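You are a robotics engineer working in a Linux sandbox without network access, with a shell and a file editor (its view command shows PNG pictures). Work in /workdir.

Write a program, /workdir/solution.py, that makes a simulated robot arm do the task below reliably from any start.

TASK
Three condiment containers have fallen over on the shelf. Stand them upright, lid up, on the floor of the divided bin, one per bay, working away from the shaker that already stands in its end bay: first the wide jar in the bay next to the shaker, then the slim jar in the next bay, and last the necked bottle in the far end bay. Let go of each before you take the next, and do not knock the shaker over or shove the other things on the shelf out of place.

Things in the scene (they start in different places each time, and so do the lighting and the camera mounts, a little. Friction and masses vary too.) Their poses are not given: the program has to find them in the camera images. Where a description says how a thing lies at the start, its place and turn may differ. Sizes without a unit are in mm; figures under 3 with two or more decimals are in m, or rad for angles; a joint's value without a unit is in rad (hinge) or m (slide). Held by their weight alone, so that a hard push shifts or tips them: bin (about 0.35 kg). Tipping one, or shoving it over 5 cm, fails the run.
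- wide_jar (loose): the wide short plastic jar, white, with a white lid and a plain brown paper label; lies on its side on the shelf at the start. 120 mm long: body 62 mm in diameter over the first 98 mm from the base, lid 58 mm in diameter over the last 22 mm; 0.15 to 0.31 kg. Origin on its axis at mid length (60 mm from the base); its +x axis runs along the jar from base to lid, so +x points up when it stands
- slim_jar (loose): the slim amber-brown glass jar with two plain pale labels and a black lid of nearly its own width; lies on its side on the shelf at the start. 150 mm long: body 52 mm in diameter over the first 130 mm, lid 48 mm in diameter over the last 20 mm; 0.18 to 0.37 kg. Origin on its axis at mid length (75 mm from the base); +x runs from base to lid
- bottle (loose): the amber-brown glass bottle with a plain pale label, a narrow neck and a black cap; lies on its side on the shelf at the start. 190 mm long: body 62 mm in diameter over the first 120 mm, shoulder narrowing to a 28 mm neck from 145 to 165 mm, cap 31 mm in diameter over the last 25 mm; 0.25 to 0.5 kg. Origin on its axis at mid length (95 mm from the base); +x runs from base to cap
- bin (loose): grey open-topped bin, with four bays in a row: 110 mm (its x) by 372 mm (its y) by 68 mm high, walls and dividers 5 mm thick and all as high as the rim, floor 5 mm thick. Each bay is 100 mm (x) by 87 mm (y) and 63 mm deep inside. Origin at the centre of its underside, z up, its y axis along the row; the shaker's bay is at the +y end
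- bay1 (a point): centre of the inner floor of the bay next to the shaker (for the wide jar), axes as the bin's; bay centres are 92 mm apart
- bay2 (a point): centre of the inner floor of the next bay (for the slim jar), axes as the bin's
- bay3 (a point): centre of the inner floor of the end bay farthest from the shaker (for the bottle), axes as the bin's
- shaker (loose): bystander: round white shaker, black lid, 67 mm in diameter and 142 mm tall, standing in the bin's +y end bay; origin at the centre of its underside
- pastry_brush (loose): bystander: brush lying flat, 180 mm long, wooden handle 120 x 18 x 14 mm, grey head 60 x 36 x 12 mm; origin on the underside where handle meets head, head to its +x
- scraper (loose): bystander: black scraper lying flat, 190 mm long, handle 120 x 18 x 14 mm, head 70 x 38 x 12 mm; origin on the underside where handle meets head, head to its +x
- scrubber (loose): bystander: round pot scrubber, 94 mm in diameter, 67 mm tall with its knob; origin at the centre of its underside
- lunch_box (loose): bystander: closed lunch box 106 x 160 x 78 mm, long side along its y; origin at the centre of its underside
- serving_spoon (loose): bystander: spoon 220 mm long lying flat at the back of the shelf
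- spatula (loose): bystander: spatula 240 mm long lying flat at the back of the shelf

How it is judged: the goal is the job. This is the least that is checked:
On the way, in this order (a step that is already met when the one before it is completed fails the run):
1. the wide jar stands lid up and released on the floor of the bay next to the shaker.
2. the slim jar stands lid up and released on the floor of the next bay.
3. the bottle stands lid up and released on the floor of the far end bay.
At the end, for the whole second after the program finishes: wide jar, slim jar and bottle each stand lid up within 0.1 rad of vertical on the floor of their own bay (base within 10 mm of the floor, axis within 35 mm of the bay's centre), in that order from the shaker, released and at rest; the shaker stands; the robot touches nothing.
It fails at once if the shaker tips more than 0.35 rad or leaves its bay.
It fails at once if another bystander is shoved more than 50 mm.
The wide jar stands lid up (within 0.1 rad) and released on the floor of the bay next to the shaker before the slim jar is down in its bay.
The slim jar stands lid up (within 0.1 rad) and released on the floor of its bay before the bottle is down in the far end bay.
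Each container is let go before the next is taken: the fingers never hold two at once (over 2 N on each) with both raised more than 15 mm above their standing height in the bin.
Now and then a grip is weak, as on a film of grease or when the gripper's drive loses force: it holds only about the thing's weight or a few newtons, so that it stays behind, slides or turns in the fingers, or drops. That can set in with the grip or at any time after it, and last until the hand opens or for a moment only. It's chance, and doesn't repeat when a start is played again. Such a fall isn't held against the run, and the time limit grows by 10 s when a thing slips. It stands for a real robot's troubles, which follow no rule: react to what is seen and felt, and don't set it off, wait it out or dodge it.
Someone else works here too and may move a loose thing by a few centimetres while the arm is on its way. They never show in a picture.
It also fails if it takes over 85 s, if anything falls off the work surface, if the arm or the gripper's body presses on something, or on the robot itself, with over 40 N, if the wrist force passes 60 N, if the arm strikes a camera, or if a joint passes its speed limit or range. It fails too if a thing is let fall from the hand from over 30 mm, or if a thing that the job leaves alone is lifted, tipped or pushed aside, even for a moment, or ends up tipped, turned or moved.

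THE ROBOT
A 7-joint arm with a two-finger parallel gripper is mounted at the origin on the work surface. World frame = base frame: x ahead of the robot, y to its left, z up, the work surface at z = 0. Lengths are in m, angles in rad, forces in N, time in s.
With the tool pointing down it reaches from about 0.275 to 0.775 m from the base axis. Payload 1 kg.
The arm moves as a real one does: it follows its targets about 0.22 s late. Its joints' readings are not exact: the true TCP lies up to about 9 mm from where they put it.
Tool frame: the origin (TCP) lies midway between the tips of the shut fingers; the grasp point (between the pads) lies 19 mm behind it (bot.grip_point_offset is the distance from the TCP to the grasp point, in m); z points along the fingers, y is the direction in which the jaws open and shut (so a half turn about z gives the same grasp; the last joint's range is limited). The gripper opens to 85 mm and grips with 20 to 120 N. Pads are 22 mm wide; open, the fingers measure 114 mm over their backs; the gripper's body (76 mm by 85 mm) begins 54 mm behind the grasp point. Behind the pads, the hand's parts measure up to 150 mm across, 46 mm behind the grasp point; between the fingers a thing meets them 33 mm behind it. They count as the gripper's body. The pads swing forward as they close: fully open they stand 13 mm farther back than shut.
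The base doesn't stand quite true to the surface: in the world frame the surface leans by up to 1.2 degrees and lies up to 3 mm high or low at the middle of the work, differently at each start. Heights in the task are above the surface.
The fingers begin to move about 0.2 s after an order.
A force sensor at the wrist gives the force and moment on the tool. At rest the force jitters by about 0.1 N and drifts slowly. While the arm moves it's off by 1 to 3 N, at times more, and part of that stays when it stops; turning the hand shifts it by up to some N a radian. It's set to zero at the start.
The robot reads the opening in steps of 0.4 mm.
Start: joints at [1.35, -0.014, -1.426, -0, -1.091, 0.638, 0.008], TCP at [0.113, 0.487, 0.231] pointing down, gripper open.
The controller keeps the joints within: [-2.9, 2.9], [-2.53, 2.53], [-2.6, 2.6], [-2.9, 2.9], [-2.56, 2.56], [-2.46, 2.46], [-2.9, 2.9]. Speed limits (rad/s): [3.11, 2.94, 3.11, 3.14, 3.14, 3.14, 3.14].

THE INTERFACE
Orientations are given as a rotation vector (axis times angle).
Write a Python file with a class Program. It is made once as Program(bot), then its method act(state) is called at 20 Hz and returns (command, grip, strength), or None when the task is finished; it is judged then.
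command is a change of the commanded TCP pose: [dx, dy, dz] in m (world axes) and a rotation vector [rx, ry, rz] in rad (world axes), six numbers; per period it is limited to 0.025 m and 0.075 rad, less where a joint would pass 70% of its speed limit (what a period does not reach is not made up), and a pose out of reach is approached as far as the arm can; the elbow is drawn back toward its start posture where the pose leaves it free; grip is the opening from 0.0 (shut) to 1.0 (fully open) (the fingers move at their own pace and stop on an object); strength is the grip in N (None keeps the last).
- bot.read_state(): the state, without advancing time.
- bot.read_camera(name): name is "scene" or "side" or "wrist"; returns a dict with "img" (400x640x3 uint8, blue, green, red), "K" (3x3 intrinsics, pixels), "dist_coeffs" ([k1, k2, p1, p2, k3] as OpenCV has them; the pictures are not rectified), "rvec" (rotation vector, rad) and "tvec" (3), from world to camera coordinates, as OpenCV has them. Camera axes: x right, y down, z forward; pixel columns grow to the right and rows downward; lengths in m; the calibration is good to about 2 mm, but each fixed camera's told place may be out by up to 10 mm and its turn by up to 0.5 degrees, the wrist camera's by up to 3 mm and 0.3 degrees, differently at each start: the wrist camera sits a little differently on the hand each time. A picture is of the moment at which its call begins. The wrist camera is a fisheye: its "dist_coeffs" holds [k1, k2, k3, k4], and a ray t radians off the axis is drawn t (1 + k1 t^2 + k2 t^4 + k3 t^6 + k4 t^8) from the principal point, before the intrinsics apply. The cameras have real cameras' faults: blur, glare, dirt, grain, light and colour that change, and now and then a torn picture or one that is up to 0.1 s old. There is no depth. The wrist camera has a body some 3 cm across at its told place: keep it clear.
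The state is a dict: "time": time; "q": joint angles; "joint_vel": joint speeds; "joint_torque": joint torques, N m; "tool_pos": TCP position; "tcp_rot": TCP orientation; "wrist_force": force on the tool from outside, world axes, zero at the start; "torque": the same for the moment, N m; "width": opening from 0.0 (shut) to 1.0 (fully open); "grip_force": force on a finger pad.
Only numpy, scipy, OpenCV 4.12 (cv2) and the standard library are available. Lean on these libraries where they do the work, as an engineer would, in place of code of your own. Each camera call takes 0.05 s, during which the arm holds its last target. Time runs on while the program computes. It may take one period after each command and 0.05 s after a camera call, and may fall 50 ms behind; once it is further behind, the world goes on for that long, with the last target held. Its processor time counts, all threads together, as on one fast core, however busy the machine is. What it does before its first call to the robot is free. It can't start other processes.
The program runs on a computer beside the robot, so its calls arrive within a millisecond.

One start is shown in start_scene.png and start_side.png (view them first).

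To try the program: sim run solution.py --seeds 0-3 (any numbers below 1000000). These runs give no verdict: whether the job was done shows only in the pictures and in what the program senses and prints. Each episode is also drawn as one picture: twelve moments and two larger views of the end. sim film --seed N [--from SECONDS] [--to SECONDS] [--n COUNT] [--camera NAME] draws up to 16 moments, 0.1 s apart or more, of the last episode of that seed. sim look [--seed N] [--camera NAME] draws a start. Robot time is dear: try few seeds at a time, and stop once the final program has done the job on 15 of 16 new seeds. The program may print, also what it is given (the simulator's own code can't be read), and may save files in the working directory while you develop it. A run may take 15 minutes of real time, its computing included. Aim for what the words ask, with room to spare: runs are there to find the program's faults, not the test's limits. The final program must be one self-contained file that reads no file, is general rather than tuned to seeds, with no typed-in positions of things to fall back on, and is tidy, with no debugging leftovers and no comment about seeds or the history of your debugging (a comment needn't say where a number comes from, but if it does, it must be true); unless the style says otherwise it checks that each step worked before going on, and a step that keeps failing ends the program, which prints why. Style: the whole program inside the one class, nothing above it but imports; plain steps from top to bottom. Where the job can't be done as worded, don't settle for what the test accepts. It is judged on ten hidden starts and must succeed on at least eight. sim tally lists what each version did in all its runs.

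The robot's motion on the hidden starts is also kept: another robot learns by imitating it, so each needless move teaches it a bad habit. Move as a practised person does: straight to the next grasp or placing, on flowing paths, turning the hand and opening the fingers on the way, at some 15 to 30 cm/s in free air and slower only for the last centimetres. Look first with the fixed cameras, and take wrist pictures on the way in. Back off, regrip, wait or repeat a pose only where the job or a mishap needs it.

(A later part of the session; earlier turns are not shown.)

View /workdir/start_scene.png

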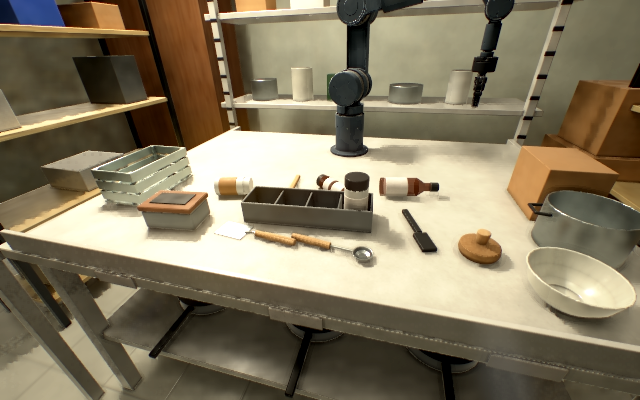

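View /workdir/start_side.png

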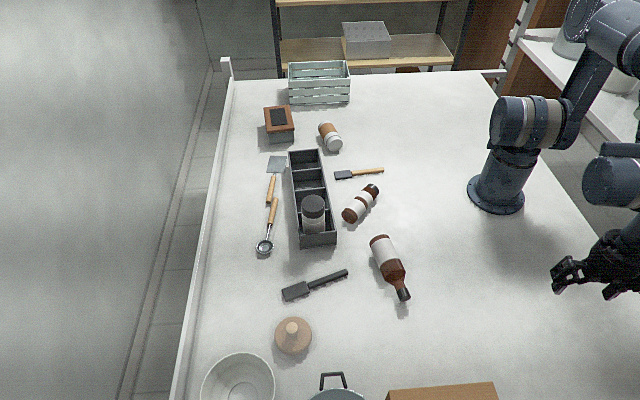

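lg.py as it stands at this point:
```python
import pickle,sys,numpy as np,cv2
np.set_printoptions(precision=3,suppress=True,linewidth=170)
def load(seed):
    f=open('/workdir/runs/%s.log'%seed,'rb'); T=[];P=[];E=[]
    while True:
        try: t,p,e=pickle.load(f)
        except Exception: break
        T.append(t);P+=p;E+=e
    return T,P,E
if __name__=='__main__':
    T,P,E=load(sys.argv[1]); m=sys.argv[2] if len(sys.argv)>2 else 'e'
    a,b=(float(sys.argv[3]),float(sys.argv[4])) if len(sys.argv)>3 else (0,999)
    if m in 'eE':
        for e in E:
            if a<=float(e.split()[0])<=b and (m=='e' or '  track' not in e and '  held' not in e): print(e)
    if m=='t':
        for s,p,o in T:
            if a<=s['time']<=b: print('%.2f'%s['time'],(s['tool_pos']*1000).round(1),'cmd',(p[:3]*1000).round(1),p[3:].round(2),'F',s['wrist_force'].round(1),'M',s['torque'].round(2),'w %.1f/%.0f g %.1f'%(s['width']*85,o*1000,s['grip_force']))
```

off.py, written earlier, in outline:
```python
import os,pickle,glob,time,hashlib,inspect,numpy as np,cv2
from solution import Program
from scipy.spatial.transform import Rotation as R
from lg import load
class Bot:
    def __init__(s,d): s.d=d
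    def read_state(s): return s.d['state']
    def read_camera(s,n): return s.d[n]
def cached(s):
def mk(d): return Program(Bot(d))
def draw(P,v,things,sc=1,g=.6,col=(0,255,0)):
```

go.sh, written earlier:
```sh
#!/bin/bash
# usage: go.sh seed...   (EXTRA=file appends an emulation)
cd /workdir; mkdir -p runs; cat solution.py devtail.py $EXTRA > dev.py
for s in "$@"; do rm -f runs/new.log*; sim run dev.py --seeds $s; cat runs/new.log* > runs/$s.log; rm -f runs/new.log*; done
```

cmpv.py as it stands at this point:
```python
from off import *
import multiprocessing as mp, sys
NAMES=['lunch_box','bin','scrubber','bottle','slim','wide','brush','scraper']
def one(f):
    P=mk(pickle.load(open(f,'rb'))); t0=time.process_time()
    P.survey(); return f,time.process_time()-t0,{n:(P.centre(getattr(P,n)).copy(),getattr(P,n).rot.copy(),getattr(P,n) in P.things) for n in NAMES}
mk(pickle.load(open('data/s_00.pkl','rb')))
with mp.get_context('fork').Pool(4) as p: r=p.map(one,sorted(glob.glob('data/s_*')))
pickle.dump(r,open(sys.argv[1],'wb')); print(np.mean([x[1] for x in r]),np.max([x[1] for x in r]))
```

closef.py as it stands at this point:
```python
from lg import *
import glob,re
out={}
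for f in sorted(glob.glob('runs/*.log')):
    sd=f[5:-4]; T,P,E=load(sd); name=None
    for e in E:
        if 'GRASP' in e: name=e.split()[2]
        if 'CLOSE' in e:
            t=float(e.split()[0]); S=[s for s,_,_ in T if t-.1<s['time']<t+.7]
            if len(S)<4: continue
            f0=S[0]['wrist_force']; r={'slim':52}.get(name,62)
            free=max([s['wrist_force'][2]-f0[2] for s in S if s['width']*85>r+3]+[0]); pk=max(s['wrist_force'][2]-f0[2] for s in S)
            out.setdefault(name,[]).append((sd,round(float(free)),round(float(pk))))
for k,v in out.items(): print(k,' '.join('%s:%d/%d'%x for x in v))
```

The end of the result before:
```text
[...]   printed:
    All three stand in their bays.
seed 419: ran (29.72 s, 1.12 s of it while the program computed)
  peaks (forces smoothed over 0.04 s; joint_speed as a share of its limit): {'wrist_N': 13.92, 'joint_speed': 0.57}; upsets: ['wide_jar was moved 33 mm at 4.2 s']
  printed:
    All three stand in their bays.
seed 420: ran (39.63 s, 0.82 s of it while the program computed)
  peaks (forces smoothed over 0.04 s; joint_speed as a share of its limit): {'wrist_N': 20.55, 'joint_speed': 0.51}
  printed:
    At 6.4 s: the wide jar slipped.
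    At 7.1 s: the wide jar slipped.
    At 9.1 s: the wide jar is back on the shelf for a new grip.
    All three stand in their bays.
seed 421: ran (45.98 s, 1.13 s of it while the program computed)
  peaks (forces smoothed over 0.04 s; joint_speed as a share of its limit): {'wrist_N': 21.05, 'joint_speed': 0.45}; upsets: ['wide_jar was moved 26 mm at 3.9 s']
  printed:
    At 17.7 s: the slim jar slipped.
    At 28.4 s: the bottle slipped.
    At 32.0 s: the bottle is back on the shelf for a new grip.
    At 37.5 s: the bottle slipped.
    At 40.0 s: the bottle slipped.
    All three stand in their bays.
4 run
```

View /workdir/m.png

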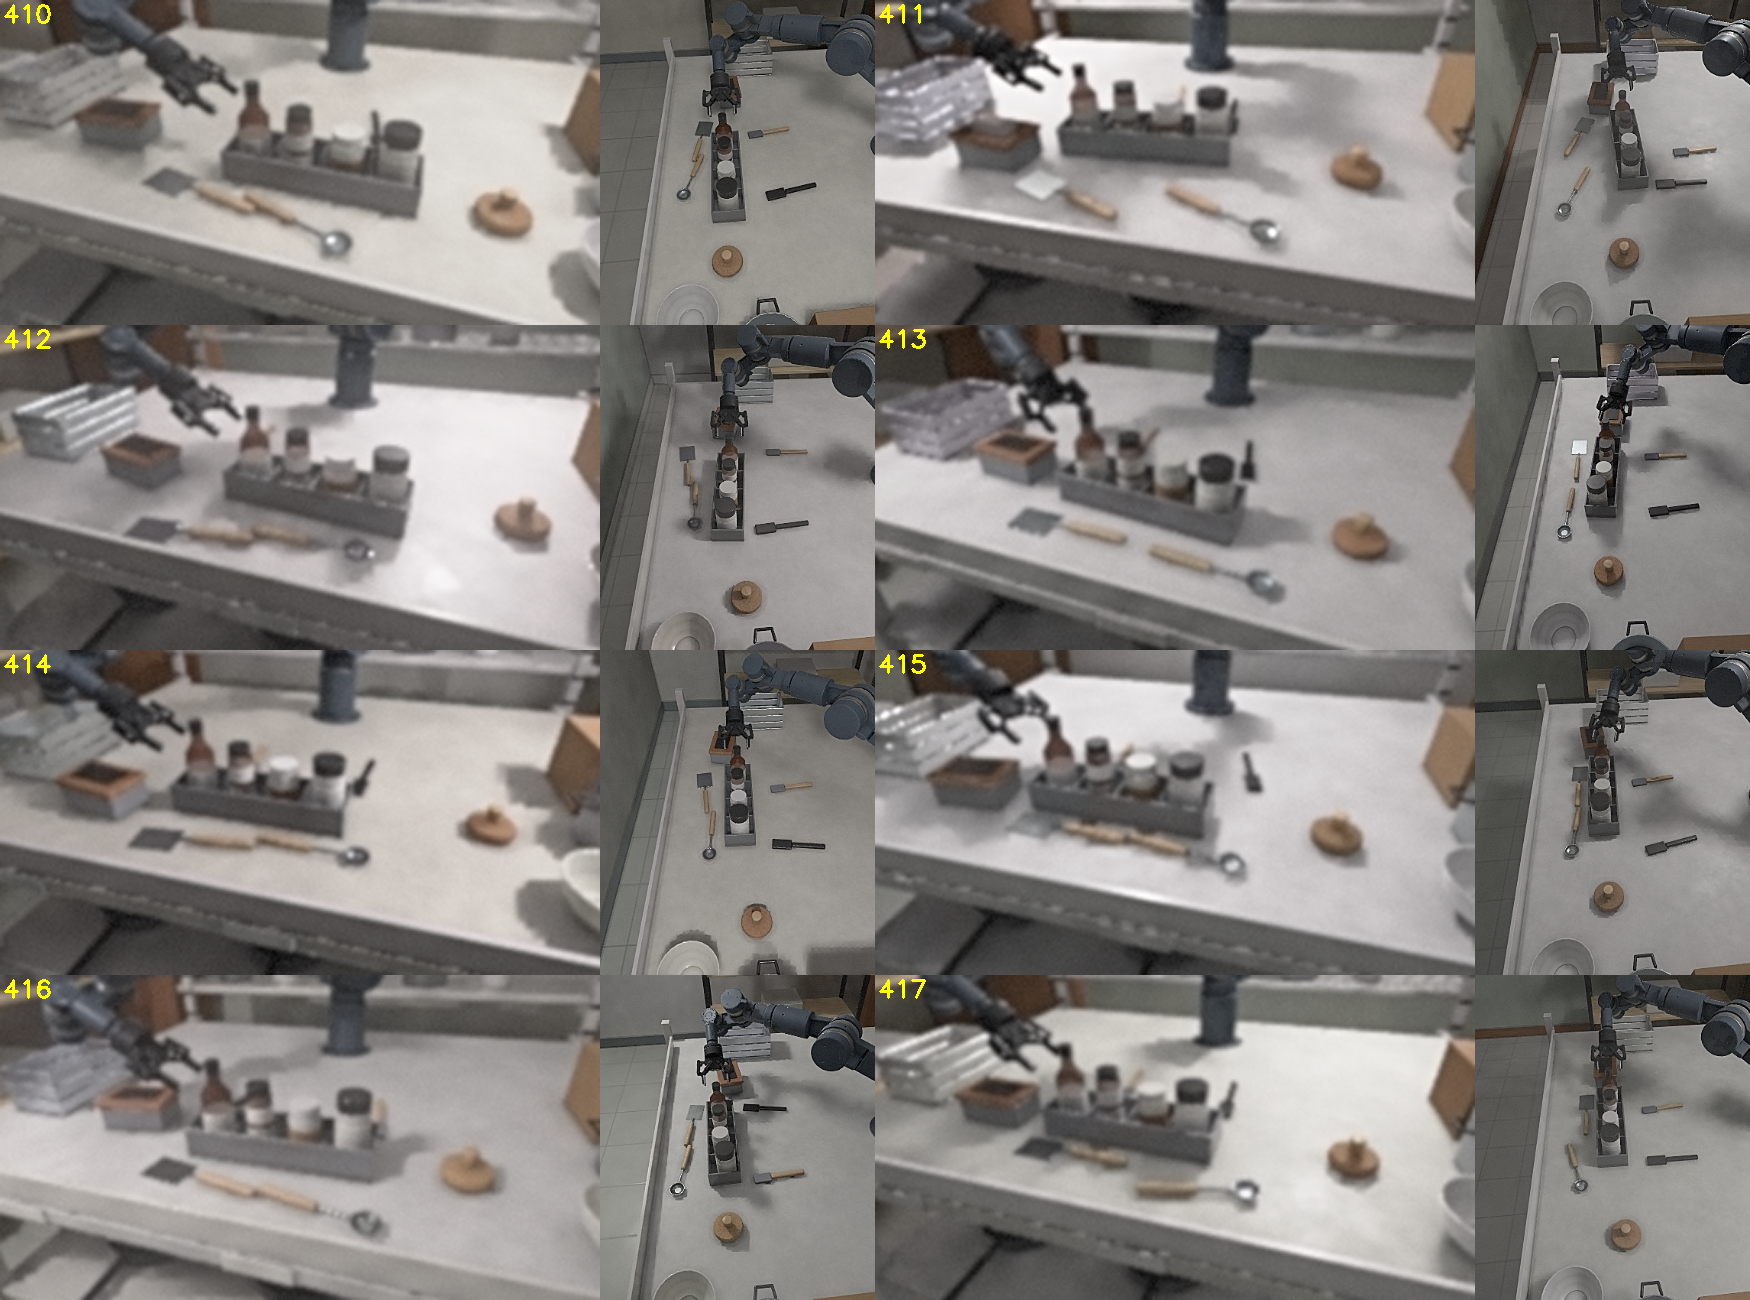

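```bash
cd /workdir && sim film --seed 421 --from 26.8 --to 41 --n 16 --camera wrist; sim film --seed 420 --from 5.2 --to 9.4 --n 12 --camera wrist; sim film --seed 421 --from 15.4 --to 18.6 --n 12 --camera wrist
```

```text
picture: /workdir/pics/part_9_421.png
picture: /workdir/pics/part_10_420.png
picture: /workdir/pics/part_11_421.png
```

View /workdir/pics/part_9_421.png

View /workdir/pics/part_10_420.png

View /workdir/pics/part_11_421.png

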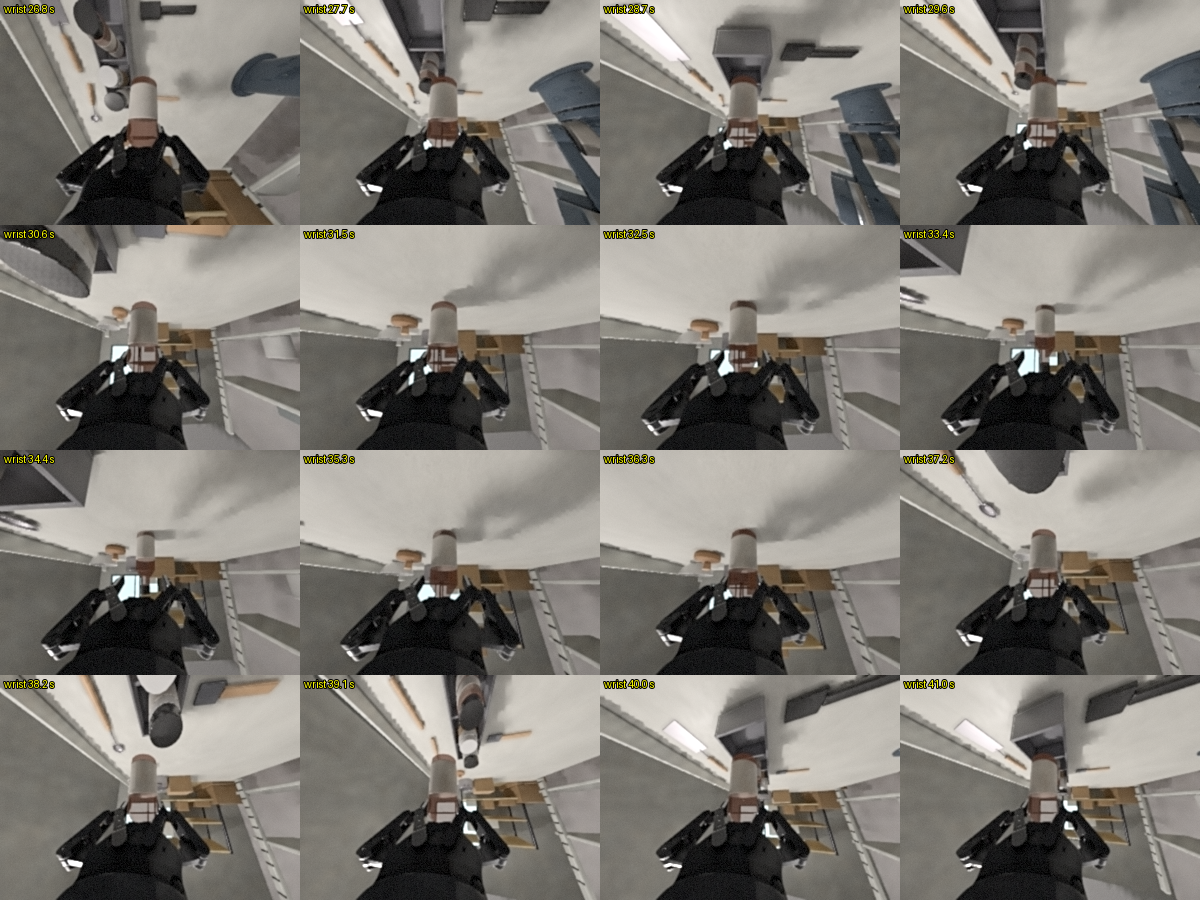

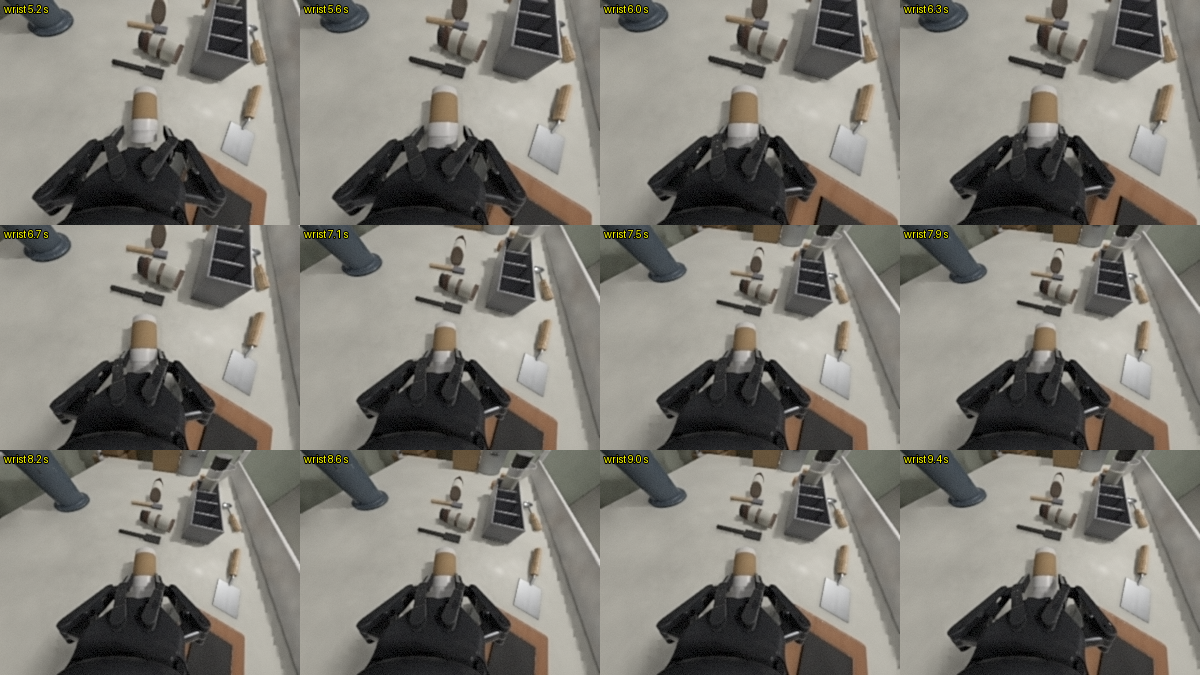

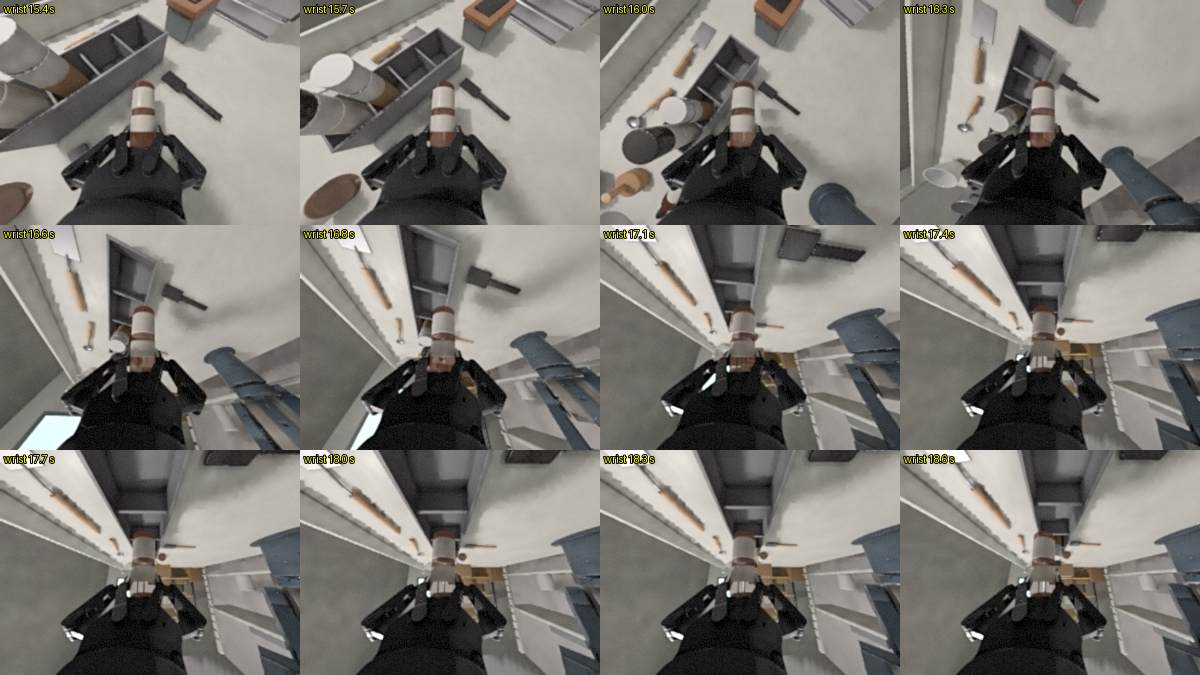

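```bash
cd /workdir && sim film --seed 411 --from 19.8 --to 22 --n 8 --camera wrist; ./go.sh 421; python lg.py 421 e | grep -v " track" | cut -c1-190
```

```text
picture: /workdir/pics/part_12_411.png
seed 421: ran (45.73 s, 1.38 s of it while the program computed)
  peaks (forces smoothed over 0.04 s; joint_speed as a share of its limit): {'wrist_N': 24.24, 'joint_speed': 0.46}; upsets: ['wide_jar was moved 26 mm at 3.7 s']
  printed:
    At 17.2 s: the slim jar slipped.
    At 27.8 s: the bottle slipped.
    At 31.4 s: the bottle is back on the shelf for a new grip.
    At 37.2 s: the bottle slipped.
    At 39.7 s: the bottle slipped.
    All three stand in their bays.
seed 421 drawn, picture: /workdir/pics/film_130_421.png
1 run
0.00 GRASP wide jar B 0.65 0.086 open 0.085 room 0.032 [ 0.408 -0.352  0.015 -0.789  0.    -0.65 ] place -1.799 cpu 0.052
0.00 MOVE [ 0.408 -0.352  0.015 -0.789  0.    -0.65 ] T 4.75 gate 3.63 top 0.238 cpu 0.036
5.53 CLOSE
5.93 GRIPPED 0.06 48.876 [66.8  0.  30.4] [-0.791 -0.    -0.612]
5.93 MOVE [ 0.625  0.041  0.078 -1.799  0.     0.913] T 4.1 gate 2.369 top 0.179 cpu 0.044
6.38   held 0
6.68   held 0
6.98   held 0
7.28   held 0
7.58   held 0
7.88   held line scene [0.78, 0.69] miss [-4.8  4.7  3.2] [0.001 0.    0.   ] bin [ 6.265e+02 -2.350e+01 -5.000e-01] -0.075 ms 34
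8.08   held line side [0.5, 0.68] miss [-6.5  0.6  0.4] [ 0.009 -0.002  0.001] bin [629.9 -21.9   0.9] -0.072 ms 36
8.28   held line scene [0.74, 0.73] miss [-2.4  2.7  1.8] [ 0.002 -0.002  0.   ] bin [629.5 -25.6  -2. ] -0.074 ms 32
8.48   held line side [0.51, 0.71] miss [-2.9  0.9 -0.4] [ 0.002 -0.001  0.   ] bin [632.5 -24.5  -0.8] -0.069 ms 32
8.68   held 1
8.88   held line scene [0.73, 0.73] miss [-0.   1.6 -0.4] [ 0.     0.001 -0.   ] bin [632.5 -24.8  -0.8] -0.073 ms 32
10.33 OPEN [ 6.330e-01  3.900e-02  8.000e-02 -1.798e+00  1.000e-03  9.150e-01] [ 0.633  0.037  0.081 -1.799  0.     0.913]
10.63 STAND wide jar off [0.  2.  1.7] [ 0.019 -0.007  1.   ] shift [10. -0. -1. 11. -9. -2.]
10.63 GRASP slim jar B 0.55 0.1 open 0.08 room 0.035 [ 0.461 -0.032  0.011 -0.699  0.    -0.55 ] place -1.501 cpu 0.06
10.63 MOVE [ 0.461 -0.032  0.011 -0.699  0.    -0.55 ] T 3.1 gate 1.957 top 0.143 cpu 0.024
14.08 CLOSE
14.53 GRIPPED 0.05 47.046 [85.4 -0.  35.9] [-0.849  0.    -0.528]
14.53 MOVE [ 0.635 -0.056  0.096 -1.501  0.     1.015] T 3.55 gate 1.847 top 0.208 cpu 0.04
14.98   held 0
15.28   held 0
15.58   held 0
15.88   held 0
16.18   held line scene [0.76, 0.75] miss [ 0.1 -0.3  1. ] [-0.    -0.012  0.007] bin [632.6 -24.5  -1.2] -0.074 ms 36
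16.38   held line side [0.51, 0.7] miss [ 1.4 -0.4  0.4] [-0.011 -0.002 -0.   ] bin [631.9 -24.7  -1.7] -0.071 ms 32
16.58   held line scene [0.77, 0.78] miss [ 1.  -1.1 -0. ] [ 0.002 -0.017  0.003] bin [632.  -24.4  -1.5] -0.074 ms 32
16.78   held line side [0.56, 0.69] miss [1.9 1.2 1.2] [ 0.002 -0.014  0.001] bin [631.4 -24.6  -1.9] -0.067 ms 36
16.98 DOUBT 58
17.08 DOUBT 62
17.38 INHAND [85.4 -0.  35.9] [-0.849  0.    -0.528] -> [83.5 -0.  35.6] [-0.842 -0.    -0.54 ] [0.8, 0.78, 0.8]
17.38 MOVE [ 0.633 -0.055  0.093 -1.501  0.     1.   ] T 2.2 gate 0.491 top 0.195 cpu 0.04
17.83   held line scene [0.76, 0.78] miss [ 0.8 -1.4 -2.2] [ 0.004 -0.011 -0.   ] bin [630.6 -24.   -0.9] -0.072 ms 40
18.03   held line side [0.58, 0.72] miss [ 1.2  2.1 -0.1] [ 0.002 -0.01  -0.   ] bin [630.  -24.2  -0.8] -0.065 ms 36
18.23   held line scene [0.76, 0.79] miss [-0.2 -0.7 -1. ] [ 0.004 -0.012 -0.   ] bin [ 6.30e+02 -2.34e+01  3.00e-01] -0.07 ms 40
18.43   held line side [0.57, 0.65] miss [1.5 1.3 0.3] [ 0.005 -0.008 -0.   ] bin [ 6.295e+02 -2.360e+01  2.000e-01] -0.063 ms 24
18.63   held 0
18.83   held line scene [0.77, 0.77] miss [-0.8 -0.1 -0.2] [ 0.003 -0.012 -0.   ] bin [ 6.295e+02 -2.360e+01  3.000e-01] -0.069 ms 32
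20.23 OPEN [ 0.632 -0.054  0.098 -1.5    0.     1.   ] [ 0.632 -0.054  0.099 -1.501  0.     1.   ]
20.53 STAND slim jar off [-0.6 -1.2  1.5] [-0.004 -0.008  1.   ] shift [ 6.  1.  1.  7. -9. -2.]
20.53 GRASP bottle B 0.55 0.104 open 0.085 room 0.039 [ 0.506  0.318  0.019 -1.542  0.    -0.549] place -1.5 cpu 0.072
20.53 MOVE [ 0.506  0.318  0.019 -1.542  0.    -0.549] T 3.65 gate 2.51 top 0.204 cpu 0.04
24.18 CLOSE
24.58 GRIPPED 0.06 47.652 [90.7 -0.  34.9] [-0.851 -0.    -0.525]
24.58 MOVE [ 0.638 -0.143  0.101 -1.5    0.     1.018] T 4.5 gate 2.784 top 0.269 cpu 0.036
25.03   held 0
25.33   held 0
25.63   held 0
25.93   held 0
26.23   held 0
26.53   held 0
26.83   held line scene [0.76, 0.74] miss [-2.6 -0.2  2.9] [ 0.003 -0.011  0.004] bin [630.  -23.6  -1.4] -0.072 ms 32
27.03   held line side [0.54, 0.62] miss [-1.4  0.6  0.5] [ 0.004 -0.007  0.002] bin [630.8 -23.4  -1.2] -0.069 ms 36
27.23   held line scene [0.77, 0.77] miss [-1.  -1.7  0.5] [ 0.004 -0.01   0.001] bin [630.8 -23.   -1.8] -0.072 ms 32
27.43   held line side [0.57, 0.63] miss [ 1.5 -0.2 -0.4] [ 0.004  0.    -0.   ] bin [630.1 -23.4  -2.1] -0.065 ms 40
27.63 DOUBT 51
27.73 DOUBT 49
28.08 INHAND [90.7 -0.  34.9] [-0.851 -0.    -0.525] -> [92.1 -0.  27. ] [-0.9   -0.    -0.436] [0.69, 0.68, 0.35, 0.43, 0.68, 0.49, 0.41]
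28.08 MOVE [ 0.513  0.329  0.093 -1.542  0.     1.12 ] T 3.35 gate 2.785 top 0.271 cpu 0.04
31.43 OPEN [ 0.514  0.33   0.105 -1.542  0.     1.126] [ 0.513  0.329  0.106 -1.542  0.     1.12 ]
31.73 NOTUP bottle off [-93.1 483.1   7.1] [ 0.    -0.006  1.   ] shift [ 8.  1. -2.  7. -9. -4.]
31.73 NOTUP bottle off [-93.1 483.1   7.1] [ 0.    -0.006  1.   ] shift [ 8.  1. -2.  7. -9. -4.]
33.13 FOUND bottle [0.513 0.322 0.004] [-0.001 -0.     1.   ] [(1.45, 0.74), (1.2, 0.76), (0.84, 0.39), (0.76, 0.56), (0.71, 0.34), (0.52, 0.38)]
33.13 GRASP bottle B 0.6 0.104 open 0.085 room 0.053 [ 0.512  0.338  0.098 -1.571  0.     0.971] place -1.803 cpu 0.176
33.13 MOVE [ 0.512  0.338  0.098 -1.571  0.     0.971] T 1.45 gate 0.302 top 0.139 cpu 0.02
35.22 CLOSE
35.62 GRIPPED 0.06 52.73 [85.4 -0.  42.2] [-0.824  0.    -0.566]
35.62 MOVE [ 0.643 -0.148  0.097 -1.803  0.     0.969] T 4.7 gate 2.967 top 0.296 cpu 0.036
36.12   held 1
36.42   held 18
36.72   held 32
37.02 DOUBT 47
37.12 DOUBT 47
37.62 INHAND [85.4 -0.  42.2] [-0.824  0.    -0.566] -> [85.8 -0.  41.1] [-0.822  0.    -0.57 ] [0.69, 0.55, 0.35, 0.32, 0.7, 0.26]
37.62 MOVE [ 0.643 -0.146  0.096 -1.803  0.     0.964] T 3.55 gate 1.843 top 0.323 cpu 0.024
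38.09   held 2
38.39   held 20
38.69   held line scene [0.76, 0.86] miss [-2.2 -0.6 -0.9] [-0.002 -0.006 -0.   ] bin [630.  -23.4  -2.1] -0.072 ms 36
38.89   held line side [0.58, 0.7] miss [-1.2  0.6 -0.8] [-0.002 -0.003 -0.   ] bin [630.6 -23.2  -1.6] -0.067 ms 36
39.09   held line scene [0.76, 0.81] miss [0.2 0.5 0.4] [-0.001 -0.007  0.   ] bin [630.7 -23.5  -1.8] -0.071 ms 20
39.29   held line side [0.62, 0.64] miss [0.3 0.3 0.4] [-0.003 -0.004 -0.   ] bin [630.5 -23.5  -2. ] -0.065 ms 44
39.49 DOUBT 44
39.59 DOUBT 43
39.94 INHAND [85.8 -0.  41.1] [-0.822  0.    -0.57 ] -> [87.2 -0.  31.3] [-0.883  0.    -0.47 ] [0.7, 0.35, 0.39, 0.34, 0.7, 0.34, 0.35]
39.94 MOVE [ 0.642 -0.148  0.094 -1.803  0.     1.082] T 2.1 gate 0.378 top 0.211 cpu 0.04
40.42   held line scene [0.76, 0.52, 0.58, 0.26] miss [-23.8 -18.    1.7] [ 0.012 -0.009  0.001] bin [629.6 -22.9  -0.9] -0.069 ms 84
40.62   held line side [0.58, 0.54, 0.38, 0.51] miss [ 0.5 -4.7 -3.1] [-0.032 -0.007 -0.   ] bin [630.  -22.7  -0.7] -0.066 ms 80
40.83   held line scene [0.75, 0.47, 0.44, 0.39] miss [-17.8 -13.6  -8.7] [ 0.002 -0.005  0.   ] bin [ 6.3e+02 -2.2e+01  5.0e-01] -0.07 ms 88
41.02   held line side [0.56, 0.52, 0.41, 0.49] miss [-0.2 -7.8 -4.2] [-0.009 -0.003  0.   ] bin [ 6.3e+02 -2.2e+01  5.0e-01] -0.067 ms 52
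41.23   held 19
42.73 OPEN [ 6.420e-01 -1.460e-01  1.030e-01 -1.801e+00  1.000e-03  1.083e+00] [ 0.642 -0.147  0.104 -1.803  0.     1.082]
43.02 STAND bottle off [-2.1  7.5  2.3] [-0.003 -0.085  0.996] shift [ 6.  2.  1.  6. -7. -2.]
44.33 STAND wide jar off [0.2 0.4 1.1] [-0.019  0.     1.   ] shift [ 6.  2.  1.  6. -7. -2.]
44.33 STAND slim jar off [2.5 0.4 1.2] [-0.028  0.007  1.   ] shift [ 6.  2.  1.  6. -7. -2.]
44.33 STAND bottle off [ 0.8 10.  -1.2] [-0.    -0.005  1.   ] shift [ 6.  2.  1.  6. -7. -2.]
```

```bash
cd /workdir && export OMP_NUM_THREADS=1 OPENBLAS_NUM_THREADS=1 && cat > slipx.py <<'E'
from off import *
import multiprocessing as mp,sys
def one(sd):
    T,pics,E=load(sd); P=mk({'state':T[0][0]}); out=[]
    ev=[(float(e.split()[0]),e) for e in E]; name=None
    for i,(t,e) in enumerate(ev):
        if 'GRASP' in e: name={'wide':'wide','slim':'slim','bottle':'bottle'}[e.split()[2]]
        if 'GRIPPED' in e:
            end=min([u for u,x in ev[i:] if 'OPEN' in x]+[999]); W=[p for p in pics if p['cam']=='wrist' and t-.06<=p['state']['time']<end]
            if not W or not W[0]['fits']: continue
            v=replay(P,W[0]); th=getattr(P,name); f=W[0]['fits'][0]
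            if f[3]>.5: th.pos,th.rot=f[1],f[2]
            held=P.remember_hold(th,v); row=[]; hot=False
            for p in W[1:]:
                v=replay(P,p); P.put_in_hand(th,held,v.state); a,b=P.colours(v,held.pixels); n1,n2=(a&held.brown).sum(),(b&held.pale).sum()
                r=P.refine(th,[v],P.others(th),P.centre(th),th.rot,(.006,.006,.006,.02,.02,.05)); th.pos,th.rot=r.pos,r.rot; h=P.in_hand(th,v.state)
                d=1000*np.linalg.norm(h.base-held.base); ang=np.linalg.norm(h.axis-held.axis)
                out.append((sd,name,v.time,n1,n2,r.share,f[3],d,ang,v.state['grip_force']))
    return out
mk(pickle.load(open('data/s_00.pkl','rb')))
with mp.get_context('fork').Pool(4) as p: R_=sum(p.map(one,[f[5:-4] for f in sorted(glob.glob('runs/*.log'))]),[])
pickle.dump(R_,open('/tmp/slipx.pkl','wb'))
q=np.array([r[3:] for r in R_ if r[3]+r[4]<25],float); print(len(R_),len(q))
print('quiet: share',np.percentile(q[:,2],[1,5,50]),'d',np.percentile(q[:,4],[50,90,95,99]),'ang',np.percentile(q[:,5],[50,90,99]))
for r in R_:
    if r[3]+r[4]>=25: print('%s %s %.2f b>p %d p>b %d share %.2f (%.2f) d %.1f ang %.3f g %.0f'%r)
E
python slipx.py
```

View /workdir/pics/part_12_411.png

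```text
644 588
quiet: share [0.526 0.594 0.809] d [ 0.806  4.07   6.223 11.098] ang [0.005 0.012 0.026]
11 bottle 26.88 b>p 20 p>b 9 share 0.76 (0.77) d 0.1 ang 0.001 g 49
13 wide 5.82 b>p 36 p>b 13 share 0.84 (0.88) d 9.4 ang 0.009 g 0
13 wide 5.92 b>p 120 p>b 23 share 0.87 (0.88) d 24.0 ang 0.013 g 0
13 wide 6.32 b>p 182 p>b 40 share 0.15 (0.88) d 2.8 ang 0.001 g 0
13 wide 6.57 b>p 179 p>b 27 share 0.19 (0.88) d 4.4 ang 0.001 g 9
13 wide 13.71 b>p 57 p>b 0 share 0.65 (0.93) d 17.1 ang 0.025 g 51
13 wide 13.81 b>p 61 p>b 1 share 0.75 (0.93) d 17.9 ang 0.029 g 51
13 wide 14.21 b>p 52 p>b 1 share 0.74 (0.93) d 17.9 ang 0.028 g 51
13 wide 15.66 b>p 30 p>b 1 share 0.74 (0.93) d 17.0 ang 0.028 g 51
13 slim 23.21 b>p 123 p>b 9 share 0.32 (0.92) d 4.4 ang 0.001 g 0
13 slim 23.31 b>p 92 p>b 12 share 0.34 (0.92) d 4.6 ang 0.003 g 0
13 slim 23.51 b>p 79 p>b 25 share 0.39 (0.92) d 10.0 ang 0.001 g 0
13 bottle 37.09 b>p 59 p>b 29 share 0.72 (0.69) d 15.8 ang 0.010 g 0
13 bottle 37.19 b>p 83 p>b 27 share 0.40 (0.69) d 12.8 ang 0.014 g 0
13 bottle 37.59 b>p 99 p>b 36 share 0.27 (0.69) d 4.0 ang 0.000 g 0
13 bottle 37.84 b>p 63 p>b 39 share 0.33 (0.69) d 6.2 ang 0.005 g 0
14 wide 8.36 b>p 239 p>b 0 share 0.32 (0.86) d 3.3 ang 0.002 g 0
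14 wide 8.91 b>p 168 p>b 31 share 0.22 (0.86) d 4.1 ang 0.000 g 0
14 slim 26.04 b>p 102 p>b 35 share 0.51 (0.94) d 3.0 ang 0.005 g 0
14 slim 26.52 b>p 61 p>b 49 share 0.35 (0.94) d 1.3 ang 0.005 g 0
14 bottle 33.37 b>p 68 p>b 39 share 0.68 (0.82) d 12.6 ang 0.002 g 52
14 bottle 34.82 b>p 74 p>b 22 share 0.64 (0.82) d 12.4 ang 0.000 g 52
14a wide 8.81 b>p 56 p>b 16 share 0.39 (0.88) d 5.5 ang 0.001 g 0
2 wide 7.58 b>p 98 p>b 33 share 0.85 (0.86) d 1.0 ang 0.006 g 49
2 bottle 24.57 b>p 28 p>b 0 share 0.68 (0.66) d 0.2 ang 0.001 g 49
2 bottle 24.88 b>p 42 p>b 0 share 0.75 (0.66) d 0.5 ang 0.002 g 49
2 bottle 25.18 b>p 32 p>b 0 share 0.78 (0.66) d 1.0 ang 0.004 g 49
205 bottle 27.74 b>p 22 p>b 12 share 0.71 (0.87) d 9.8 ang 0.019 g 50
207 wide 10.81 b>p 12 p>b 17 share 0.92 (0.90) d 9.1 ang 0.021 g 50
207 wide 11.91 b>p 19 p>b 10 share 0.88 (0.90) d 8.6 ang 0.020 g 50
21 slim 20.27 b>p 0 p>b 34 share 0.69 (0.84) d 0.5 ang 0.005 g 47
402 wide 4.86 b>p 33 p>b 2 share 0.78 (0.88) d 12.1 ang 0.010 g 0
402 slim 29.01 b>p 2 p>b 27 share 0.80 (0.77) d 2.2 ang 0.020 g 47
421 slim 16.98 b>p 58 p>b 0 share 0.89 (0.97) d 0.7 ang 0.006 g 47
421 slim 17.08 b>p 62 p>b 0 share 0.92 (0.97) d 0.4 ang 0.001 g 47
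421 slim 17.18 b>p 61 p>b 0 share 0.88 (0.97) d 1.6 ang 0.003 g 47
421 slim 18.63 b>p 58 p>b 0 share 0.85 (0.97) d 0.3 ang 0.001 g 47
421 bottle 27.63 b>p 51 p>b 0 share 0.67 (0.80) d 6.4 ang 0.010 g 49
421 bottle 27.73 b>p 49 p>b 0 share 0.60 (0.80) d 6.5 ang 0.012 g 49
421 bottle 27.88 b>p 49 p>b 0 share 0.68 (0.80) d 6.9 ang 0.014 g 49
421 bottle 36.72 b>p 30 p>b 2 share 0.77 (0.83) d 0.8 ang 0.002 g 52
421 bottle 37.02 b>p 43 p>b 4 share 0.71 (0.83) d 0.2 ang 0.001 g 52
421 bottle 37.12 b>p 46 p>b 1 share 0.62 (0.83) d 10.1 ang 0.013 g 52
421 bottle 37.42 b>p 43 p>b 2 share 0.70 (0.83) d 1.0 ang 0.001 g 52
421 bottle 38.09 b>p 53 p>b 2 share 0.62 (0.83) d 10.6 ang 0.012 g 52
421 bottle 38.39 b>p 52 p>b 3 share 0.57 (0.83) d 10.4 ang 0.012 g 52
421 bottle 39.49 b>p 41 p>b 12 share 0.66 (0.83) d 10.1 ang 0.014 g 52
421 bottle 39.59 b>p 41 p>b 13 share 0.61 (0.83) d 11.4 ang 0.013 g 52
421 bottle 39.74 b>p 39 p>b 13 share 0.60 (0.83) d 10.5 ang 0.013 g 52
421 bottle 41.23 b>p 62 p>b 11 share 0.70 (0.83) d 10.6 ang 0.013 g 52
6 wide 7.70 b>p 31 p>b 0 share 0.88 (0.85) d 3.9 ang 0.010 g 53
6 wide 8.00 b>p 32 p>b 0 share 0.91 (0.85) d 4.0 ang 0.006 g 53
6 wide 8.30 b>p 27 p>b 0 share 0.87 (0.85) d 4.6 ang 0.002 g 53
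6 wide 8.60 b>p 36 p>b 0 share 0.86 (0.85) d 3.8 ang 0.005 g 53
9 slim 18.79 b>p 34 p>b 0 share 0.81 (0.93) d 1.4 ang 0.003 g 47
9 bottle 27.14 b>p 19 p>b 7 share 0.86 (0.91) d 6.9 ang 0.015 g 49
```

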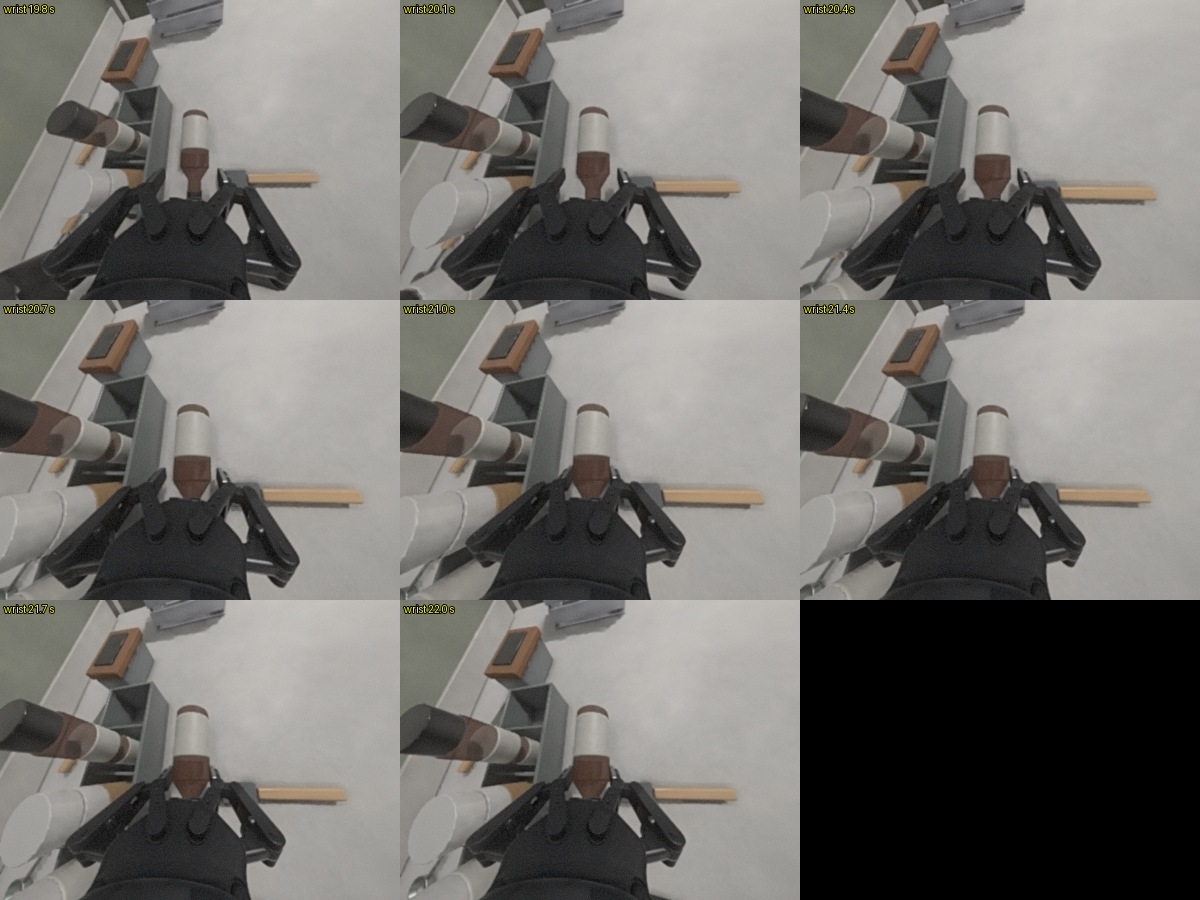

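```bash
cd /workdir && export OMP_NUM_THREADS=1 OPENBLAS_NUM_THREADS=1 && cat > slipy.py <<'E'
from off import *
import multiprocessing as mp,sys
def one(sd):
    T,pics,E=load(sd); P=mk({'state':T[0][0]}); out=[]
    ev=[(float(e.split()[0]),e) for e in E]; name=None
    for i,(t,e) in enumerate(ev):
        if 'GRASP' in e: name=e.split()[2]; fl=' B ' in e
        if 'GRIPPED' in e:
            end=min([u for u,x in ev[i:] if 'OPEN' in x]+[999]); W=[p for p in pics if p['cam']=='wrist' and t-.06<=p['state']['time']<end]
            if not W or not W[0]['fits']: continue
            v=replay(P,W[0]); th=getattr(P,name); f=W[0]['fits'][0]
            if f[3]>.5: th.pos,th.rot=f[1],f[2]
            held=P.remember_hold(th,v)
            for p in W[1:]:
                v=replay(P,p); a,b=P.colours(v,held.pixels); sh=(9,-1)
                out.append((sd,name,fl,v.time,held.pale.reshape(sh),held.brown.reshape(sh),a.reshape(sh),b.reshape(sh)))
    return out
mk(pickle.load(open('data/s_00.pkl','rb')))
with mp.get_context('fork').Pool(4) as p: R_=sum(p.map(one,[f[5:-4] for f in sorted(glob.glob('runs/*.log'))]),[])
pickle.dump(R_,open('/tmp/slipy.pkl','wb'))
S=lambda m:''.join(str(x) if x else '.' for x in m.sum(0))
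last=None
for sd,name,fl,t,p0,b0,p1,b1 in R_:
    if (p1&b0|b1&p0).sum()>=33:
        if last!=(sd,name): print('%-26s'%('%s %s %s brown'%(sd,name,'AB'[fl])),S(b0)); last=(sd,name); k=0
        k+=1
        if k%2: print('%-26s'%('      %.2f b>p %d'%(t,(p1&b0).sum())),S(p1&b0)); print('%-26s'%('            p>b %d'%(b1&p0).sum()),S(b1&p0))
E
python slipy.py
```

```text
13 wide B brown            55555555555555555555555555555444444444444444554554445456565
      5.82 b>p 36          1111111111111111111111111111111........1..............1111.
            p>b 13         ..............1.......................1111111111......11...
      6.32 b>p 182         44323443444323343444323333444323332333323332233323332144433
            p>b 40         111.1..11111.1..11111.1..11111.1...111112111..1.11111....11
      13.71 b>p 57         1121112211222111211132111211121...1...11...1...11...1.11221
            p>b 0          ...........................................................
      14.21 b>p 52         1121..22..122111211132111211121...1...11...1...11...1.11221
            p>b 1          .........................................1.................
13 slim B brown            23332333233332233333332234443332233333343344434343344333332222233332212222
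      23.21 b>p 123        1211.22312211.12331211.124433221.33333341.322222321221111211111111211.1111
            p>b 9          .........................1......1......1.11.....1.11.....1................
      23.51 b>p 79         .2111121112211122112221.22121111.1.111111.21212211.21121..1.1111..11.111.1
            p>b 25         ...11..11...111.11...111.......11.1........1........11.......111....1..111
13 bottle B brown          3333344334433343234443333224343433222323333222223232222212221122212211112212211223323322223323
      37.09 b>p 59         12211....121111...1111111..11111121..1111121...11.1111.....1...................11111111111111.
            p>b 29         111...111111........1............................................1111....111111...111111...111
      37.59 b>p 99         3222222.1321.222.1211.221.112..221.1.1..22.11....22.11....22111....21111....2112211.13222211.1
            p>b 36         .1...........................11.......11111....11111....11221....11222.....1121.......21......
14 wide B brown            55546555555565555555565555555444444444544445565554444466555
      8.36 b>p 239         55433454555443444555543444554444443444434443344434443335545
            p>b 0          ...........................................................
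14 slim B brown            33332333333332344333333344443332223333343234434443244333332133333332122233
      26.04 b>p 102        2222111122222112232212112123222211.122231...113231....12231...112221...112
            p>b 35         .1..1121.....112111...112111...112111.....1....1..............1..1111..1..
14 bottle B brown          1243333323333333333333333333333333233333333222333333222222222112222222112112222112112112111111
      33.37 b>p 68         .11.1111.111221211111112211111112211111112211.11112211....111......111........1...............
            p>b 39         ..................................11..1111.11111111.11111111.11111111.1111.....1111...1.......
14a wide B brown           55546555555565555555565555555564444444544444565444444465555
      8.81 b>p 56          1.122..121.122..1221122..1221.21..121..11..122..11..122..12
            p>b 16         1..1........1........1........11......11111.11..111........
2 wide A brown             33244221332243221333333221333223221333223221333223221332223
      7.58 b>p 98          3212321123213221.23212221.23211221.23211221.23211221.222112
            p>b 33         .2....1...2..1.1.1.2..1.1...2..1.11..2..1.21.121...21.111..
2 bottle A brown           5454444665455444565455445565455446565465446555465446544365546544355456444355445444355555444355
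      24.88 b>p 42         1...1..131...1...21...1...21...1.1.21...1.1.11...1...11.......11..1.1..1..11....1..111...1..12
            p>b 0          ..............................................................................................
205 bottle B brown         2343444444433444444432433344432222333322222333222223332222222112111122122111122122211222122212
      27.74 b>p 22         .11111111111111111111......1........1.........................................................
            p>b 12         .................................................................1111111..11111...............
21 slim B brown            22222322222222332122223333332222133332222234443222234433211112222211112222
      20.27 b>p 0          ..........................................................................
            p>b 34         11.......2.......11.......1111.....11121....11111....11111....11121..1..1.
402 wide B brown           55555555555556555555566555655554544545444444454444444455555
      4.86 b>p 33          11111111111111.11111111....1111........1.....1........11111
            p>b 2          ............................................11.............
421 slim B brown           23333333323332344434443444443332233333333344434443344433332233233332222222
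      16.98 b>p 58         111..111.1111..1111222.....1122.....1.121...11.221.11111121.11111111..111.
            p>b 0          ..........................................................................
      17.18 b>p 61         111..11111111..1111222.....1122.....1.121...111221.11111121.11111111..1111
            p>b 0          ..........................................................................
421 bottle B brown         2233344433333344443333444443333432443333333332222332322222221222222222222222222222222222222222
      27.63 b>p 51         112.1..11122.1..11122.1...1112.1...1....11....................1111.111.1111.111....1.112.1..1.
            p>b 0          ..............................................................................................
      27.88 b>p 49         112.1..1.122.1..1.122.1...1112.1...1....11....................1111.111.1111.111....1.112.1..1.
            p>b 0          ..............................................................................................
      37.12 b>p 46         .11111.11.1111..11.1111...2.11111..1.11....11..1.......................1111......1111.11111111
            p>b 1          ......1.......................................................................................
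      38.09 b>p 53         11112..1111111..1111111...2111111..1111.....1..1.......................1111.....11111111121111
            p>b 2          ......1................1......................................................................
      39.49 b>p 41         ..1.11.11111....11111....21111....11111....111.1................1......1111.....1111.....1111.
            p>b 12         .1........1........1........1...................111........................11.......1.1......1
      39.74 b>p 39         ....11.1...1....21111....21111....11111....111.1................11.....1111.....1111.....1111.
            p>b 13         .1....1...1........1........1...................111........................11.......1.1......1
6 wide B brown             54345534554445534554445534555434423444334433544334433445544
      8.60 b>p 36          1.1111111..1111.11..111..11...11..11...11..11...11..11.1121
            p>b 0          ...........................................................
9 slim B brown             23332333233332334444443344443332233333333344434343343222232222222222212222
      18.79 b>p 34         11.11....11..1..1.22111....1............111...1.1111....11111....11111....
            p>b 0          ..........................................................................
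```

```bash
cd /workdir && cat > slipz.py <<'E'
import pickle,numpy as np
R_=[r[:4]+tuple(m.reshape(-1,9).T for m in r[4:]) for r in pickle.load(open('/tmp/slipy.pkl','rb'))]
if __name__=='__main__':
  S=lambda m:''.join(str(x) if x else '.' for x in m.sum(0))
  last=None
  for sd,name,fl,t,p0,b0,p1,b1 in R_:
    if (p1&b0|b1&p0).sum()>=33:
        if last!=(sd,name): print('%-26s'%('%s %s %s brown'%(sd,name,'AB'[fl])),S(b0)); last=(sd,name); k=0
        k+=1
        if k%2: print('%-26s'%('      %.2f b>p %d'%(t,(p1&b0).sum())),S(p1&b0)); print('%-26s'%('            p>b %d'%(b1&p0).sum()),S(b1&p0))
E
python slipz.py
```

```text
13 wide B brown            ......899999999999999999999999999999.....................44
      5.82 b>p 36          ......89991................................................
            p>b 13         .....................................93.1..................
      6.32 b>p 182         ......899999999999987654333333333333.......................
            p>b 40         .....................................65666641..............
      13.71 b>p 57         ......952211111111111111111......589.......................
            p>b 0          ...........................................................
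      14.21 b>p 52         ......932211111111111111111......289.......................
            p>b 1          ...........................................1...............
13 slim B brown            799997.......................8999998...............18999988777774.........
      23.21 b>p 123        344577.......................1111333................78899887772...........
            p>b 9          ....................................1331...1..............................
      23.51 b>p 79         356665.......................3345677..................3211111111..........
            p>b 25         ............1123322.....12332.............................................
13 bottle B brown          788875..................................899999888888888887765556521...........................
      37.09 b>p 59         466875..................................882...........111.2...................................
            p>b 29         .......466661.................................................................................
      37.59 b>p 99         22121...................................788764445555532222211111..............................
            p>b 36         ......23111.............2555542...............................................................
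14 wide B brown            ......899999999999999999999999999999..............11111.161
      8.36 b>p 239         ......788899999999999999888888876544.......................
            p>b 0          ...........................................................
14 slim B brown            999997.......................9999999...............497788988777772........
      26.04 b>p 102        6753.........................2333333...............2654567555551..........
            p>b 35         ......1521111............4666.................1...........................
14 bottle B brown          799998....................................999999999999998777531...............................
      33.37 b>p 68         699998...............................................32222331.................................
            p>b 39         ...................................688845.....................................................
14a wide B brown           ......8999999999999999999999999999991.............11111213.
      8.81 b>p 56          .............111112222222233333333551......................
            p>b 16         ....1................................21211233..............
2 wide A brown             555555555555555555554433333222222211............2111.......
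      7.58 b>p 98          344444343333333333333322222222222211.......................
            p>b 33         ........................11122221111111.........1..111111233
2 bottle A brown           333322222222222222233322222222222224445555567777899999999999999999999999999999962.1...........
      24.88 b>p 42         1111..............1233222222111111122.11111.....................................1.............
            p>b 0          ..............................................................................................
205 bottle B brown         8999995...................................987434456789999997888885............................
      27.74 b>p 22         89311.........................................................................................
            p>b 12         .......75.....................................................................................
21 slim B brown            668999.......................8998876.............113865555444445..........
      20.27 b>p 0          ..........................................................................
            p>b 34         .......1.............................21111124444521.......................
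402 wide B brown           .....19999999999999999999999999999992................1231..
      4.86 b>p 33          .....199741..........................................11....
            p>b 2          .....................................2.....................
421 slim B brown           789998.......................8999999...............899999998877761........
      16.98 b>p 58         .............................1.....................3445886772111..........
            p>b 0          ..........................................................................
      17.18 b>p 61         .............................1.....................3446887872111..........
            p>b 0          ..........................................................................
421 bottle B brown         345554....................................99989889999999999999999971..........................
      27.63 b>p 51         ...................................................223353..7744551............................
            p>b 0          ..............................................................................................
      27.88 b>p 49         ...................................................223353..7744441............................
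            p>b 0          ..............................................................................................
      37.12 b>p 46         ...................................................5555633..433211............................
            p>b 1          1.............................................................................................
      38.09 b>p 53         ...................................................6666742..444211............................
            p>b 2          1................................................................1............................
      39.49 b>p 41         ....................................................144554.1444311............................
            p>b 12         .........................................................3..222111............................
      39.74 b>p 39         .....................................................15554.2444311............................
            p>b 13         1........................................................3..222111............................
6 wide B brown             ......488888877776666688999999999999.....................12
      8.60 b>p 36          ......332111111111111111111111111111......................1
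            p>b 0          ...........................................................
9 slim B brown             799997.......................7999999...............8999998887772..........
      18.79 b>p 34         .............................4555435...............3......................
            p>b 0          ..........................................................................
```

```bash
cd /workdir && export OMP_NUM_THREADS=1 OPENBLAS_NUM_THREADS=1 && cat > inh.py <<'E'
from off import *
import re
for f in sorted(glob.glob('runs/*.log')):
    sd=f[5:-4]; T,pics,E=load(sd); P=mk({'state':T[0][0]}); name=None
    for e in E:
        if 'GRASP' in e: name=e.split()[2]
        if 'INHAND' not in e: continue
        t=float(e.split()[0]); ps=[p for p in pics if p['state']['time']<=t+.01][-3:]
        if [p['cam'] for p in ps]!=['wrist','side','scene']: continue
        n=[np.array(x.split(),float) for x in re.findall(r'\[([^\],]*)\]',e)[:4]]
        V=[replay(P,p) for p in ps]; th=getattr(P,name); st=V[0].state; hand=R.from_rotvec(st['tcp_rot']).as_matrix(); turns=.02+.1*np.abs(hand[:,1])
        best=max(ps[-1]['fits'],key=lambda x:x[3]); ang=lambda a:np.arctan2(-a[2],abs(a[0]))
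        def show(s):
            h=P.in_hand(th,st); return '%s(%5.1f %5.1f a%.2f)'%(s,*(h.base[[0,2]]*1000),ang(h.axis))
        s='%4s %6s %5.1f old(%5.1f %5.1f a%.2f) '%(sd,name,t,n[0][0],n[0][2],ang(n[1])); th.pos,th.rot=best[1],best[2]; s+=show('now')
        r=P.fit(th,V,[P.bin],(.006,.006,.006,*turns)); s+=show(' joint%.2f'%r[0])
        th.pos,th.rot=best[1],best[2]; r=P.fit(th,V[1:],[P.bin],(.006,.006,.006,*turns)); s+=show(' fixed%.2f/%d'%r)
        r=P.fit(th,V[:1],[P.bin],(.006,.006,.006,.02,.02,.02)); s+=show(' +wr%.2f'%r[0]); print(s)
E
python inh.py
```

```text
Traceback (most recent call last):
  File "/workdir/inh.py", line 12, in <module>
    best=max(ps[-1]['fits'],key=lambda x:x[3]); ang=lambda a:np.arctan2(-a[2],abs(a[0]))
ValueError: max() iterable argument is empty
```

```bash
cd /workdir && export OMP_NUM_THREADS=1 OPENBLAS_NUM_THREADS=1 && sed -i "s/    if \[p\['cam'\] for p in ps\]!=\['wrist','side','scene'\]: continue/    if [p['cam'] for p in ps]!=['wrist','side','scene'] or not ps[-1]['fits']: continue/" inh.py && python inh.py
```

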